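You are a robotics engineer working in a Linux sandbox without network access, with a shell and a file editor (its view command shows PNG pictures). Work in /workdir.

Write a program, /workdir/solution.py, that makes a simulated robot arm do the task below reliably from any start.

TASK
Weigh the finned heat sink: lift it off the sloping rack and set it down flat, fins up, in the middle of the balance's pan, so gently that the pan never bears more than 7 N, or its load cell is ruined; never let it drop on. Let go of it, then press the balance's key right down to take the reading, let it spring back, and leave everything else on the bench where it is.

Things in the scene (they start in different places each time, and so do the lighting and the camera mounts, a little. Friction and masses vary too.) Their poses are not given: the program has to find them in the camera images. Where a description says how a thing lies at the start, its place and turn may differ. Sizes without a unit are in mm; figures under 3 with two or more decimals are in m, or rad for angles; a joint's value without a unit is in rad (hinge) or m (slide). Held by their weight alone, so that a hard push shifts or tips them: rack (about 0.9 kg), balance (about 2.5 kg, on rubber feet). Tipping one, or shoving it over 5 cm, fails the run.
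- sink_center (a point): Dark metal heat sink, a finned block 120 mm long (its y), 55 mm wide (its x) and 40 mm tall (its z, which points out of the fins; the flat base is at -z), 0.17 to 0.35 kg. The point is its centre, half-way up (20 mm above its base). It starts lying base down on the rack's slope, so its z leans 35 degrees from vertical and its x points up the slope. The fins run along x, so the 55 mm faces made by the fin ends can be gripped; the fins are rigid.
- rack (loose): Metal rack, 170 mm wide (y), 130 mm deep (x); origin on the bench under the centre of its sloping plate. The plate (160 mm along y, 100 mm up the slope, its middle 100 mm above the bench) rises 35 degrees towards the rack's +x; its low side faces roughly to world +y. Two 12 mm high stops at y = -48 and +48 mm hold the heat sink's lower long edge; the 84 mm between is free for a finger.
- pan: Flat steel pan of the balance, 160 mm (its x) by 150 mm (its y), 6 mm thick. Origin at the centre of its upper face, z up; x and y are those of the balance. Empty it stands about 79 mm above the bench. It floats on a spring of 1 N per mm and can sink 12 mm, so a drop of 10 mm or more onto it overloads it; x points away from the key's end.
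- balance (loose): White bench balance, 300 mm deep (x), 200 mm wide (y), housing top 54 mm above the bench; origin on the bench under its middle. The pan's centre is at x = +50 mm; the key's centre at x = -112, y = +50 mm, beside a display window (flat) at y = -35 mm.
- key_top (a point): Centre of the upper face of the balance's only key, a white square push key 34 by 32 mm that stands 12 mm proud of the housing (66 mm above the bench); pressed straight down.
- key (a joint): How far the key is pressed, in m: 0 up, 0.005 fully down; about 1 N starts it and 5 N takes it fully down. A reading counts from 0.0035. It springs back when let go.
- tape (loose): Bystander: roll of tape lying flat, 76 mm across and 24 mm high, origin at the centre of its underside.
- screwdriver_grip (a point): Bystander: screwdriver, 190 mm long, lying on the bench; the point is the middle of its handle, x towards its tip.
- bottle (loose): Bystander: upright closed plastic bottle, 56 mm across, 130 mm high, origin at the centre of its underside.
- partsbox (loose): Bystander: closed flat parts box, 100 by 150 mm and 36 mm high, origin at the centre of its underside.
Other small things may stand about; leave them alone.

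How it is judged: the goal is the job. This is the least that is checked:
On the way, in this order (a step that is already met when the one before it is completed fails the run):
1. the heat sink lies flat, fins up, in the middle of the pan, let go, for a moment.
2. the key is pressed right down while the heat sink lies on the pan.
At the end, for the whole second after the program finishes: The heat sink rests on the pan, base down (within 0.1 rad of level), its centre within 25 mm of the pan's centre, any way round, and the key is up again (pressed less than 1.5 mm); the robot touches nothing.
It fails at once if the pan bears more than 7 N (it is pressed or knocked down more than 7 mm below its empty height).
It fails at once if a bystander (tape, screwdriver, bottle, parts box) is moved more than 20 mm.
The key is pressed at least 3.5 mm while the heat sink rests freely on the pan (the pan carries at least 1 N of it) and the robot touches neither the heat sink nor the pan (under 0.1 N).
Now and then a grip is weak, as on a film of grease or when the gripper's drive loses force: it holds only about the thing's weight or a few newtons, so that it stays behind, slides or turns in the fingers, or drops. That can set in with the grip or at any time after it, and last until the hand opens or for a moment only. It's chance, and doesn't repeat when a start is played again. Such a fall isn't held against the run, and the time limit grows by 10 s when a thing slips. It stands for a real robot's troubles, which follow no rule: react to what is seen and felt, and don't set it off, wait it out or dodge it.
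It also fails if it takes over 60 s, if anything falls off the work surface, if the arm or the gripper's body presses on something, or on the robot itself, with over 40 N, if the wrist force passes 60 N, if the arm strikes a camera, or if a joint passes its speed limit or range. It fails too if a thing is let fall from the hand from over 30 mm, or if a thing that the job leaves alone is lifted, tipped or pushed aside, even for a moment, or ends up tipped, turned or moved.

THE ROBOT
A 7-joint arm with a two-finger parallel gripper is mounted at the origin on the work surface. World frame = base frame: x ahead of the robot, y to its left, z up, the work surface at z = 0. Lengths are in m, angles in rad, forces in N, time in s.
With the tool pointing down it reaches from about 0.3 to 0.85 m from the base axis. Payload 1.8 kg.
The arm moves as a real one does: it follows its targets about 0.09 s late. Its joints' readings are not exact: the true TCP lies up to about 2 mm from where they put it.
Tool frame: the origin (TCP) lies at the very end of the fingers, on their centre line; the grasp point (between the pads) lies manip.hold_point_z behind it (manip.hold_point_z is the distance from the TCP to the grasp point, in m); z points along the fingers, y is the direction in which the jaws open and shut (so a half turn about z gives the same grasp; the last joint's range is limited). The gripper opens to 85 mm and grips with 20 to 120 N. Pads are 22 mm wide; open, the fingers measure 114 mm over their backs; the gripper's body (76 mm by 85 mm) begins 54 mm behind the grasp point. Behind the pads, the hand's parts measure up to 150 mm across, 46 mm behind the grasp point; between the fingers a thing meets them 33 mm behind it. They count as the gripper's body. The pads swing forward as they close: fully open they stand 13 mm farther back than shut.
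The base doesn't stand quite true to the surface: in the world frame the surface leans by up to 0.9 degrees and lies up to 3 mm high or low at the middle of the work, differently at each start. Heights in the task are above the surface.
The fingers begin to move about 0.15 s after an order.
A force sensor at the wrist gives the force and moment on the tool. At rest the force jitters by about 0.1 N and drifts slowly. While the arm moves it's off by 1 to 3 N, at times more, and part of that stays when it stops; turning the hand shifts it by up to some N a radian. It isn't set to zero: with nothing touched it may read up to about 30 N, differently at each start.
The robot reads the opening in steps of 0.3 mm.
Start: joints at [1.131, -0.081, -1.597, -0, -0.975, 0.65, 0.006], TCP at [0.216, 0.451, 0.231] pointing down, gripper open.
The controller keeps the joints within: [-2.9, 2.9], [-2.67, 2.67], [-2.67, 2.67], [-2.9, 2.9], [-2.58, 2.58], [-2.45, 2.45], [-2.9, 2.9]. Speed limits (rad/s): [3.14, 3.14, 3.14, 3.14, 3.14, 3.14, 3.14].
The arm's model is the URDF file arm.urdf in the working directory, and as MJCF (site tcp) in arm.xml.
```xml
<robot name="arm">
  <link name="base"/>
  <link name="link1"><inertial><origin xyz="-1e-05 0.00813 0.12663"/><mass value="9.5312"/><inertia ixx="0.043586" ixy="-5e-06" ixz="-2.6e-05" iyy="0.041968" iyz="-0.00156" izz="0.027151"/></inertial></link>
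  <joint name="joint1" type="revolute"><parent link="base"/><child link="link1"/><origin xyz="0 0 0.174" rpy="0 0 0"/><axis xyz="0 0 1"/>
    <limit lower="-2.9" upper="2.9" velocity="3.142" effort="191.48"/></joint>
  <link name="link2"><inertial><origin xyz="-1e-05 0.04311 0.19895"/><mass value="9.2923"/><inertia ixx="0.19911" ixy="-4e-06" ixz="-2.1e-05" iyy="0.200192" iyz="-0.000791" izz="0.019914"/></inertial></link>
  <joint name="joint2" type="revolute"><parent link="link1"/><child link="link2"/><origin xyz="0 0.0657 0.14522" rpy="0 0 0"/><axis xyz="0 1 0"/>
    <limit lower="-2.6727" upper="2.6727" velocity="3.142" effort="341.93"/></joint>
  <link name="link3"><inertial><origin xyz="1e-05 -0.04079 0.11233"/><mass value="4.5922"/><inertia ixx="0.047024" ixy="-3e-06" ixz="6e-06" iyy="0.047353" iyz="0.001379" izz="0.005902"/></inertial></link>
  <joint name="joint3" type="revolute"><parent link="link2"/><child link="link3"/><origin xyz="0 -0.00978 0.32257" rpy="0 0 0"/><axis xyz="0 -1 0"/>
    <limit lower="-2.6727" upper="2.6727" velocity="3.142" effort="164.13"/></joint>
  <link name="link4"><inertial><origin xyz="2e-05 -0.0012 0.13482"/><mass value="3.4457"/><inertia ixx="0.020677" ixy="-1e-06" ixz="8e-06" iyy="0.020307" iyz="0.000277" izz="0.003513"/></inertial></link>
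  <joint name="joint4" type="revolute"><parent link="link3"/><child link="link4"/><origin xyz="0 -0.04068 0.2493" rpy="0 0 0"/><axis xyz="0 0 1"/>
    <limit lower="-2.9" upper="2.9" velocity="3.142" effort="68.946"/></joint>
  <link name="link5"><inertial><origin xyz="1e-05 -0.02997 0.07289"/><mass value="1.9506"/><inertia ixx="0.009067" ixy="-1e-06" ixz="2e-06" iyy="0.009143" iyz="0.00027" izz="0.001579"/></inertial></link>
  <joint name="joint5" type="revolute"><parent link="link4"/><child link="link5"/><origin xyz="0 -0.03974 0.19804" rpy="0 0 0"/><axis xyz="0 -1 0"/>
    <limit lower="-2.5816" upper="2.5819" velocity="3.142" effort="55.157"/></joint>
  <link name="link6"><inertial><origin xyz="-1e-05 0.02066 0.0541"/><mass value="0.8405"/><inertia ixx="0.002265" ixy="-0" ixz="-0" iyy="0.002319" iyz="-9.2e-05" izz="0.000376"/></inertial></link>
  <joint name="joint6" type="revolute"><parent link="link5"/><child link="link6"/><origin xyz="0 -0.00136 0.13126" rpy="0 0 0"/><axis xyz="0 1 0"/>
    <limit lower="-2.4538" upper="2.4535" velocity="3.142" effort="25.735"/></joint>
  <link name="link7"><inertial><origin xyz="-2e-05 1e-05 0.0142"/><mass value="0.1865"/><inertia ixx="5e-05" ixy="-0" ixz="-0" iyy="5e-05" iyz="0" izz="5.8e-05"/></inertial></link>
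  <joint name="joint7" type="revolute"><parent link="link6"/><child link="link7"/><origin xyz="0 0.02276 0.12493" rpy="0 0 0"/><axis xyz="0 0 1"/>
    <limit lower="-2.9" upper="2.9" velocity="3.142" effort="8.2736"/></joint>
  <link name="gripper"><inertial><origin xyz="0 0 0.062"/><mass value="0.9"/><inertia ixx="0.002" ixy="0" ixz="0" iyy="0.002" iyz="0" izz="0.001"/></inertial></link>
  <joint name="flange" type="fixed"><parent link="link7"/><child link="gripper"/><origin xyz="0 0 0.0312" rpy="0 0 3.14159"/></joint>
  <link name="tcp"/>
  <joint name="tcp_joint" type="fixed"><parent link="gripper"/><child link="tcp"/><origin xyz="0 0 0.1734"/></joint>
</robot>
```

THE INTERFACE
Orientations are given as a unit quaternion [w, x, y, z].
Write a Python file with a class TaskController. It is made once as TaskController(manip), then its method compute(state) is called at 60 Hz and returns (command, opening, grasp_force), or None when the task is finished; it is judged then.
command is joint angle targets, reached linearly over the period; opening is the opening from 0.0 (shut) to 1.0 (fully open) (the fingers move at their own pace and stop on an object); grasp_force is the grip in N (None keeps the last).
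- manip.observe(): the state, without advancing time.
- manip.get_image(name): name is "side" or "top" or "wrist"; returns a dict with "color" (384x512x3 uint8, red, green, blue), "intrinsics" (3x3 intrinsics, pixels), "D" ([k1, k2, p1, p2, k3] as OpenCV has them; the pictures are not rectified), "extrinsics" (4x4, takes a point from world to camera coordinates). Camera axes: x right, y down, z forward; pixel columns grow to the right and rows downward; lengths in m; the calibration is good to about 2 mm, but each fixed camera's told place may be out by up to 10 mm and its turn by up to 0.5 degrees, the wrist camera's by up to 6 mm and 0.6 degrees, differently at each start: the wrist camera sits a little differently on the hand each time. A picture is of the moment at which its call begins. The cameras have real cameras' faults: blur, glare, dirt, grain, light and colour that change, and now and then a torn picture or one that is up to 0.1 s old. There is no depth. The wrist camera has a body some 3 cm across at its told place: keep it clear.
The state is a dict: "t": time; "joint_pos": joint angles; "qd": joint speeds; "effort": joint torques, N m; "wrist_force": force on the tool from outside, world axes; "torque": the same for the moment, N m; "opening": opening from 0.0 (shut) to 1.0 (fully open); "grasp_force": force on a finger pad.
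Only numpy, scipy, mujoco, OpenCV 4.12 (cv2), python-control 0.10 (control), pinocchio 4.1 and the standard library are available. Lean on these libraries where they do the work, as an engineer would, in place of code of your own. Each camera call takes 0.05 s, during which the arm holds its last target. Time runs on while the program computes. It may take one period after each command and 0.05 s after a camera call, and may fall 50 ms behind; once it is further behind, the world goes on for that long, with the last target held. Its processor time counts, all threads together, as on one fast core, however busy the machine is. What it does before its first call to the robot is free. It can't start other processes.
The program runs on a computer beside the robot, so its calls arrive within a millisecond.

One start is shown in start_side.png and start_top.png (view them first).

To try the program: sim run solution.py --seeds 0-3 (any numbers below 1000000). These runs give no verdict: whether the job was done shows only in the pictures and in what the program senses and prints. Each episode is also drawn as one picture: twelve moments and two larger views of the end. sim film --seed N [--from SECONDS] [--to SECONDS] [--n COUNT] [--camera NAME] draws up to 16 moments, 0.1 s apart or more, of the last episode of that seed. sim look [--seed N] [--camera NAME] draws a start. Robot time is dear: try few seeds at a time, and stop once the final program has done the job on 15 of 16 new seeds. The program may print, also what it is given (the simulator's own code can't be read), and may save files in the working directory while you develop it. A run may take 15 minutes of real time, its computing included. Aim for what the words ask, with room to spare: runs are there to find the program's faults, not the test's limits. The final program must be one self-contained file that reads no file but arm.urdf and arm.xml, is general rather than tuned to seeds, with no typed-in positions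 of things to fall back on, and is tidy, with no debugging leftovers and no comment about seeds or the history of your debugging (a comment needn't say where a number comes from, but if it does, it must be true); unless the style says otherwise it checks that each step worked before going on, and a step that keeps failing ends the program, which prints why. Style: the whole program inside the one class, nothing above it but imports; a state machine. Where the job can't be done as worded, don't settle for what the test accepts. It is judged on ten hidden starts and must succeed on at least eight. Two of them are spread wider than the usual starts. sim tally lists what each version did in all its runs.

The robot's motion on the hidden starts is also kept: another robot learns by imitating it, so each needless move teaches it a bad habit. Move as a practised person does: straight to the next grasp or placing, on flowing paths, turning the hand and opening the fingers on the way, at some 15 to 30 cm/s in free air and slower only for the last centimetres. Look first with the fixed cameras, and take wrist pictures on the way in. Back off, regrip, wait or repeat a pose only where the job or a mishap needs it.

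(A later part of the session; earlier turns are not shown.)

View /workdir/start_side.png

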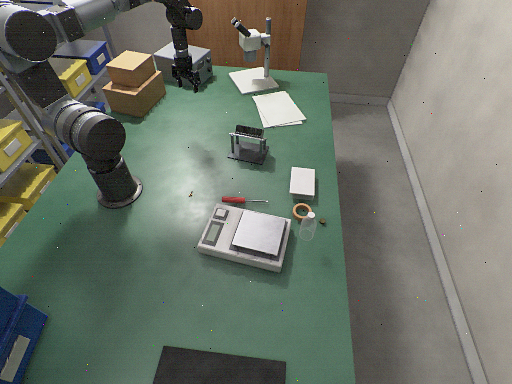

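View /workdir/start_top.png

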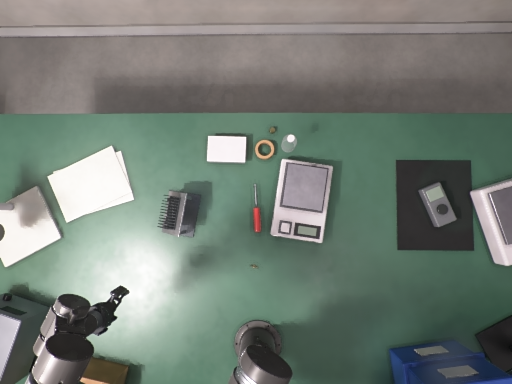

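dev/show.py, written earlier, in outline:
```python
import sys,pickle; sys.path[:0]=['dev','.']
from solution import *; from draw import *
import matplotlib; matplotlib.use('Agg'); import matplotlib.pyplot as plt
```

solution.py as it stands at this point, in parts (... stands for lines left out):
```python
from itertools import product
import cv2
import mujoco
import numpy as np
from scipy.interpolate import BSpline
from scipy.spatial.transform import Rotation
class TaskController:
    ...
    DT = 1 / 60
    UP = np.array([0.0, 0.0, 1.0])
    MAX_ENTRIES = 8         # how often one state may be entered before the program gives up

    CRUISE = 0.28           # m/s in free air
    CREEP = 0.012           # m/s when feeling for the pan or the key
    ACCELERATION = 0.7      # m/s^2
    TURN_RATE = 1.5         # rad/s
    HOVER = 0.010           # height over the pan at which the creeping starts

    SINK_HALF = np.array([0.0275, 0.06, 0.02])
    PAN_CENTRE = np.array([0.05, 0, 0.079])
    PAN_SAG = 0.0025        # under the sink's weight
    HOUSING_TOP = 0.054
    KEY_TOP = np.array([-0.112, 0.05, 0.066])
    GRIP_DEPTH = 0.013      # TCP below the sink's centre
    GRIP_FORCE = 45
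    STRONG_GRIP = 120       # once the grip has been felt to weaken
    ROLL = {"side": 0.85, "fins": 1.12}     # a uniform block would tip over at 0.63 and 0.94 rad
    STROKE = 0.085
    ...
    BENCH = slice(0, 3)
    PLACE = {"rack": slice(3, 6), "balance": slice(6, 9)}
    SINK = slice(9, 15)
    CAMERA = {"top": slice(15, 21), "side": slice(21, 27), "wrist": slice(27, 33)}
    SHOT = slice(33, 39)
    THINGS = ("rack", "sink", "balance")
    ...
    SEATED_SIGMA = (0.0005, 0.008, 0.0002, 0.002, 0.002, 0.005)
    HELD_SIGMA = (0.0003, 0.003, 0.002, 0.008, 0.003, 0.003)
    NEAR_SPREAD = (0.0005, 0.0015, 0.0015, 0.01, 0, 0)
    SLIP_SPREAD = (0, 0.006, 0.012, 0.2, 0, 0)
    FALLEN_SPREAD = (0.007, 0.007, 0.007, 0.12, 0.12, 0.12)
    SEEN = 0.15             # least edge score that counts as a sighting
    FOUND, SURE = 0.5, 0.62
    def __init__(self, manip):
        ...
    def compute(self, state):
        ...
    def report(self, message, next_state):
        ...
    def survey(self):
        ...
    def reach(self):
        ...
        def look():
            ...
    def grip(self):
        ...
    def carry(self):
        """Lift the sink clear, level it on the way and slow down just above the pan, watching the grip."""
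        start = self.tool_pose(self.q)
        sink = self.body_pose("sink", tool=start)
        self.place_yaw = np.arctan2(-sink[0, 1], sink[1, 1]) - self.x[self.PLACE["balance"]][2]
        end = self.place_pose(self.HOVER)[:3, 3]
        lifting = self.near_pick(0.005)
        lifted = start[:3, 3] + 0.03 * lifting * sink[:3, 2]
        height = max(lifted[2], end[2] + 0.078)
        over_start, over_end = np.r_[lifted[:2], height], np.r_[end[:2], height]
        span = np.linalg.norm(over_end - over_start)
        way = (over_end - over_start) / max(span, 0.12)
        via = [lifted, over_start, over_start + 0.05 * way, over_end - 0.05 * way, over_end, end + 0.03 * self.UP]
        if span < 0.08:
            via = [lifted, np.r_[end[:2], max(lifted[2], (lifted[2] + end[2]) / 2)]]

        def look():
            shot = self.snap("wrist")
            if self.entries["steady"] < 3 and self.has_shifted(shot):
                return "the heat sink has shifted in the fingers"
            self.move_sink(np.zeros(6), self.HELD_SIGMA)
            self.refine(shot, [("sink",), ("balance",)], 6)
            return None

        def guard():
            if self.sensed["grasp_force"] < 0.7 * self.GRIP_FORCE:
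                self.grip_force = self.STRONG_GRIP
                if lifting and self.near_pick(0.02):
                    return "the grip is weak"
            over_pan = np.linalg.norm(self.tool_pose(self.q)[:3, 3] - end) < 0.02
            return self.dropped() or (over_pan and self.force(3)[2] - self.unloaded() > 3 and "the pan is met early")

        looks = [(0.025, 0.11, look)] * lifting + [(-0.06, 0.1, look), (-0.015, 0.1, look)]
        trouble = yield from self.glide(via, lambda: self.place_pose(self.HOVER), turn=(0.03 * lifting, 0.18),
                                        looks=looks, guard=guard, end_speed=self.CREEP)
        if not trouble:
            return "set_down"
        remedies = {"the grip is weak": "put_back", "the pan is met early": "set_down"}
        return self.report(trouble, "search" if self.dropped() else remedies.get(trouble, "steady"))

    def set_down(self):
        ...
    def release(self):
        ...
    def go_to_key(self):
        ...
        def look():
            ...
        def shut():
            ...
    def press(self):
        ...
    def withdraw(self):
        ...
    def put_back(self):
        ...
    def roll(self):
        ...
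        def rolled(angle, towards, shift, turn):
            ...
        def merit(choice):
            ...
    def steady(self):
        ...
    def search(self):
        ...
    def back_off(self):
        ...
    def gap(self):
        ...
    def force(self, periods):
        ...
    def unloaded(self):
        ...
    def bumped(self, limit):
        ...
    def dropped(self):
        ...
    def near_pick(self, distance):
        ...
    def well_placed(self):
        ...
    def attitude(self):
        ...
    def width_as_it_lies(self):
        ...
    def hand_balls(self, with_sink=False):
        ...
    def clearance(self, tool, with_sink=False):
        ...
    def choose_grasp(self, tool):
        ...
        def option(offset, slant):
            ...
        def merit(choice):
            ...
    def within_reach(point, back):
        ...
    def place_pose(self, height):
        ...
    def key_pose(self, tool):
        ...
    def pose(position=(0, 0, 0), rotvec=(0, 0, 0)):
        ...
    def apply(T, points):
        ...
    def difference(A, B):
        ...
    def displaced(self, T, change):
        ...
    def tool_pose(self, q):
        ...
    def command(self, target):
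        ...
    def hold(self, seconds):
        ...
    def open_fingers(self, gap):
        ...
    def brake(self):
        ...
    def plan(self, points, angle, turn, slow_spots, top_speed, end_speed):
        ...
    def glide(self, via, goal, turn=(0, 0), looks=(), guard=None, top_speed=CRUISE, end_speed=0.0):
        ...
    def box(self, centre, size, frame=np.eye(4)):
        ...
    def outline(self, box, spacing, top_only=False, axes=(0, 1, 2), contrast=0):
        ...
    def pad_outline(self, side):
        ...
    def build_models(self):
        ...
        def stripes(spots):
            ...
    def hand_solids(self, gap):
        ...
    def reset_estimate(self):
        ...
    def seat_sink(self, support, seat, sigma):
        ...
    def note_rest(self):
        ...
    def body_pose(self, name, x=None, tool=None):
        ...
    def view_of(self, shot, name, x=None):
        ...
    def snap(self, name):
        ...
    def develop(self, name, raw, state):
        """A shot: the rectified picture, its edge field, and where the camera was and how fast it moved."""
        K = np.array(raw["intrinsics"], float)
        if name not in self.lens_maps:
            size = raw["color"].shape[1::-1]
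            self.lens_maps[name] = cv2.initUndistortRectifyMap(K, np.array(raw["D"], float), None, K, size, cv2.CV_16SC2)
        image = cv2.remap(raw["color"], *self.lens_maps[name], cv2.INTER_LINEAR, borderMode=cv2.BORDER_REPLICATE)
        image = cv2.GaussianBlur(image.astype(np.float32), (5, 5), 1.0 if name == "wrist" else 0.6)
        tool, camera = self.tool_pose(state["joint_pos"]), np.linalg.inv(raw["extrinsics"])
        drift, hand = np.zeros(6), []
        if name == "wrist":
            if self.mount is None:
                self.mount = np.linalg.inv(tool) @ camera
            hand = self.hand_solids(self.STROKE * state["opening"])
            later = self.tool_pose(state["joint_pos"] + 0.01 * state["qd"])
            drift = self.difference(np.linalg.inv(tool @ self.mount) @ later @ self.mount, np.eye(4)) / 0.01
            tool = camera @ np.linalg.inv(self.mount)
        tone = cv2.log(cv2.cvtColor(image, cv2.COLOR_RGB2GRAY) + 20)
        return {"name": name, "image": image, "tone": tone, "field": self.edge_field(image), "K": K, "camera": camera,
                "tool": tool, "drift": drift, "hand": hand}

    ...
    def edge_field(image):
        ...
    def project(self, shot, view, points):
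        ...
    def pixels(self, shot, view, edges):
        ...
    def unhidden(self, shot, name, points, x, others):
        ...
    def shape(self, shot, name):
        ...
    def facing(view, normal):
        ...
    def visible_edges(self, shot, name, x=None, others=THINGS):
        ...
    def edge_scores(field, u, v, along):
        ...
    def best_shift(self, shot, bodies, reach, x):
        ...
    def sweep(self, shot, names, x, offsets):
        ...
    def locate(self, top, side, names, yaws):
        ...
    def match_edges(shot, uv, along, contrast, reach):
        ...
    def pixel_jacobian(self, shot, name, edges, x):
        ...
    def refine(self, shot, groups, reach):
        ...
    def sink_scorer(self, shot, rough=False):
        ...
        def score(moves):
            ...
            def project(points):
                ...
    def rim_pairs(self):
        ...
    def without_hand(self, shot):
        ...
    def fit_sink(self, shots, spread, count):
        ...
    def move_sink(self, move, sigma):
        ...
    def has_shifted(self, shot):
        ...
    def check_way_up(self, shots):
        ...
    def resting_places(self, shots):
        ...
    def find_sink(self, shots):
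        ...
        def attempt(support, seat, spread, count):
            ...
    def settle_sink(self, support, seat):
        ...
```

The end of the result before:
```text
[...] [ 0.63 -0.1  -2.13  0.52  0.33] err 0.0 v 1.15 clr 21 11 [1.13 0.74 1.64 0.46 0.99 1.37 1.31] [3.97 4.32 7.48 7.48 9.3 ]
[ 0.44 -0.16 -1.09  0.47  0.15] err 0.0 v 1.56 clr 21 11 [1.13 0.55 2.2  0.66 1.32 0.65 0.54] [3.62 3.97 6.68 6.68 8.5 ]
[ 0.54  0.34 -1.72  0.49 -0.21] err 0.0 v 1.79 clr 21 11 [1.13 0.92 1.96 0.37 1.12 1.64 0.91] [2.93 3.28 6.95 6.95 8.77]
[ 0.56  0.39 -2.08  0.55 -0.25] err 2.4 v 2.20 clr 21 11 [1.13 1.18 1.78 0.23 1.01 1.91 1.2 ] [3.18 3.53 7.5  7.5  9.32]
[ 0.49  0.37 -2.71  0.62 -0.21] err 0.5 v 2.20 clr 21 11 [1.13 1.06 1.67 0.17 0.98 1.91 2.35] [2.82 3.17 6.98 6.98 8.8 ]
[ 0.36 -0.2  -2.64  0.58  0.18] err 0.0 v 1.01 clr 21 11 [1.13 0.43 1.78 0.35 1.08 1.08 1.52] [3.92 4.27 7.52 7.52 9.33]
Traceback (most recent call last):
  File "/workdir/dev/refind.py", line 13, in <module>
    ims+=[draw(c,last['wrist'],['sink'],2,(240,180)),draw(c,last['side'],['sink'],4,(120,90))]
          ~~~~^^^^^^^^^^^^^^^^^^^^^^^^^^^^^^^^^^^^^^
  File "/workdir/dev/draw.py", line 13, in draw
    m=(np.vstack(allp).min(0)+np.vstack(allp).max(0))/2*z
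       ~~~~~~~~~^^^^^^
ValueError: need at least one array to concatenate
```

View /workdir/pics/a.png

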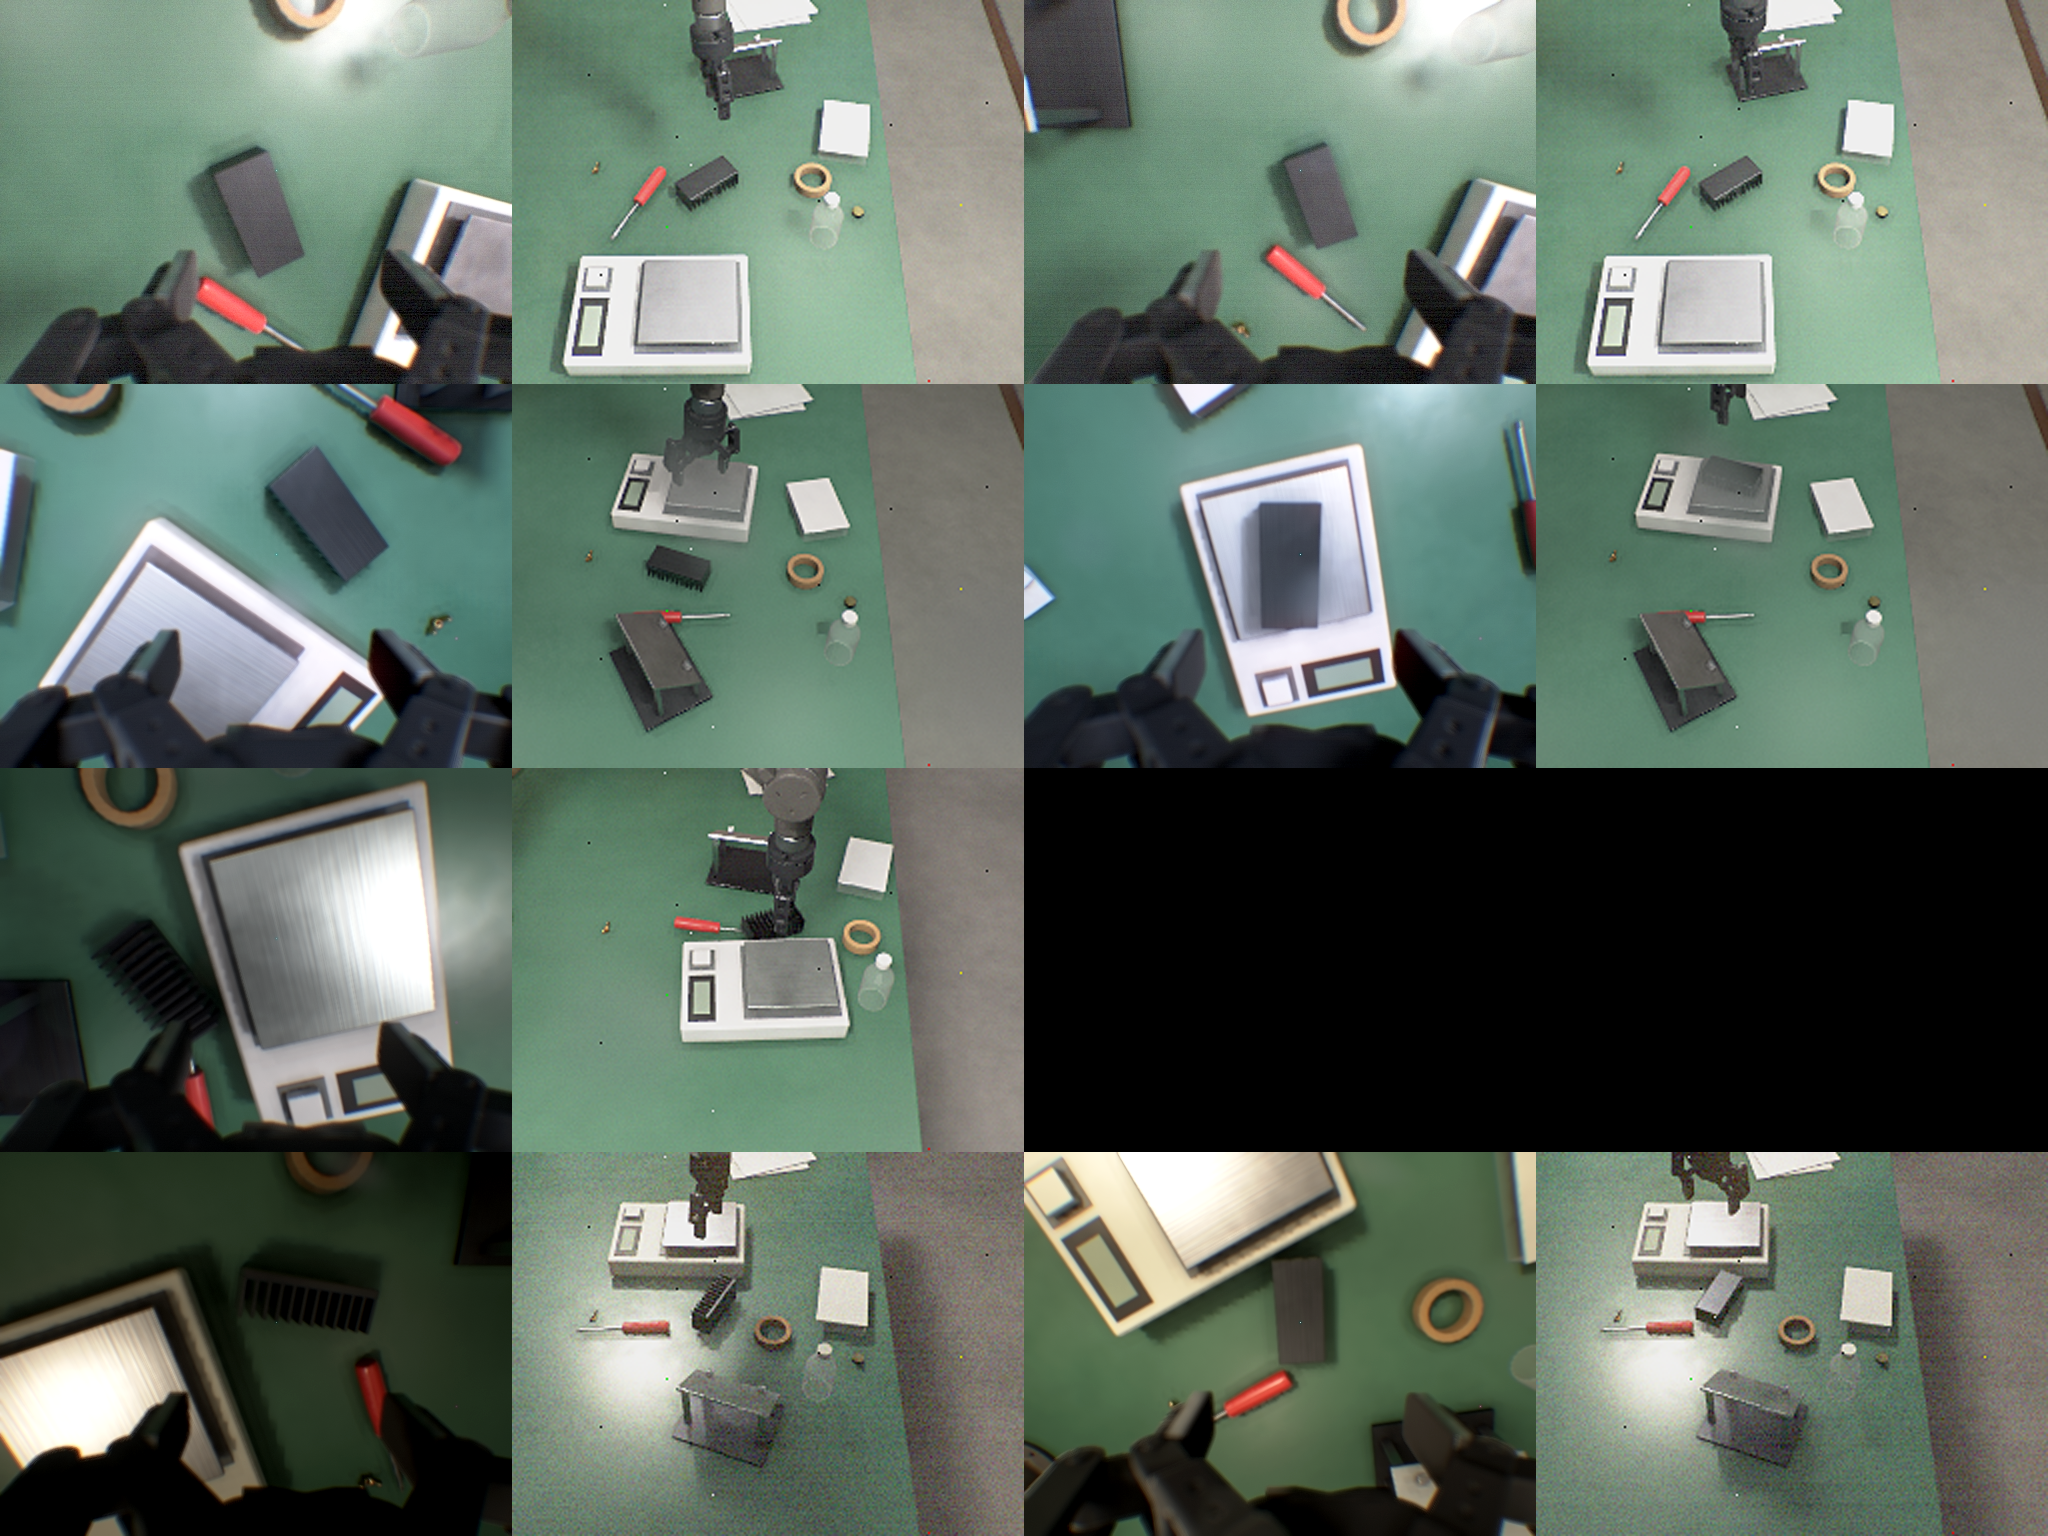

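```bash
cd /workdir; sed -i 's/tone = cv2.log(cv2.cvtColor(image, cv2.COLOR_RGB2GRAY) + 20)/tone = cv2.log(image[..., 1] + 15)/; s/turn=(0.03 \* lifting, 0.18)/turn=(0.03 * lifting, 0.21)/; s/TURN_RATE = 1.5 /TURN_RATE = 1.3 /' solution.py
sed -i 's/    if crop:/    if crop and not allp: return im[:crop[1]*z,:crop[0]*z]\n    if crop:/' dev/draw.py
cat > dev/dbg.py <<'E'
import sys,time; sys.path[:0]=['dev','.']
from show import *
ims=[]
for n,kk in [('f14',0),('f17',1),('f16',0)]:
    L=load(n); c=TaskController(None); last={}; k=0
    for e in L:
        if e[0]=='pic': last[e[1]]=c.develop(*e[1:])
        if e[0]=='pre_find':
            if k==kk:
                c.x,c.P,c.rest,c.fell_at,c.support,c.seat=e[1:]; sh=[last[q] for q in('wrist','side','top')]
                pl=c.resting_places(sh); print(c.fell_at*1e3)
                for p in pl[::4]:
                    c.seat_sink(*p,c.FALLEN_SPREAD); print(c.body_pose('sink')[:3,3]*1e3,[round(c.sink_scorer(s,True)(np.zeros((1,6)))[0],2) for s in sh])
                c.seat_sink(*pl[0],c.FALLEN_SPREAD)
                for s in sh:
                    im=draw(c,s,['sink'],1); im[np.isnan(c.without_hand(s))]//=3; ims.append(im)
            k+=1
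mont(ims,3)
E
python dev/dbg.py
```

View /workdir/pics/a.png

```text
[566.8  33.8 192.8]
[534.8  -6.2  19.3] [np.float64(0.33), np.float64(0.26), np.float64(0.06)]
[518.8 -46.2  19.3] [np.float64(0.2), np.float64(0.19), np.float64(0.16)]
[558.8  17.8  19.3] [np.float64(0.16), np.float64(0.14), np.float64(0.16)]
[510.4  74.6  24. ]
[510.3 146.6  20.3] [np.float64(0.26), np.float64(0.17), np.float64(0.21)]
[518.3  50.6  20.1] [np.float64(0.3), np.float64(0.25), np.float64(0.0)]
[478.3 146.6  20.2] [np.float64(0.27), np.float64(0.16), np.float64(0.14)]
[672.  -59.2 184.7]
[664.1  52.9  18.8] [np.float64(0.37), np.float64(0.37), np.float64(0.13)]
[600.1  28.9  19.1] [np.float64(0.22), np.float64(0.24), np.float64(0.2)]
[632.1  52.9  18.9] [np.float64(0.24), np.float64(0.19), np.float64(0.21)]
```

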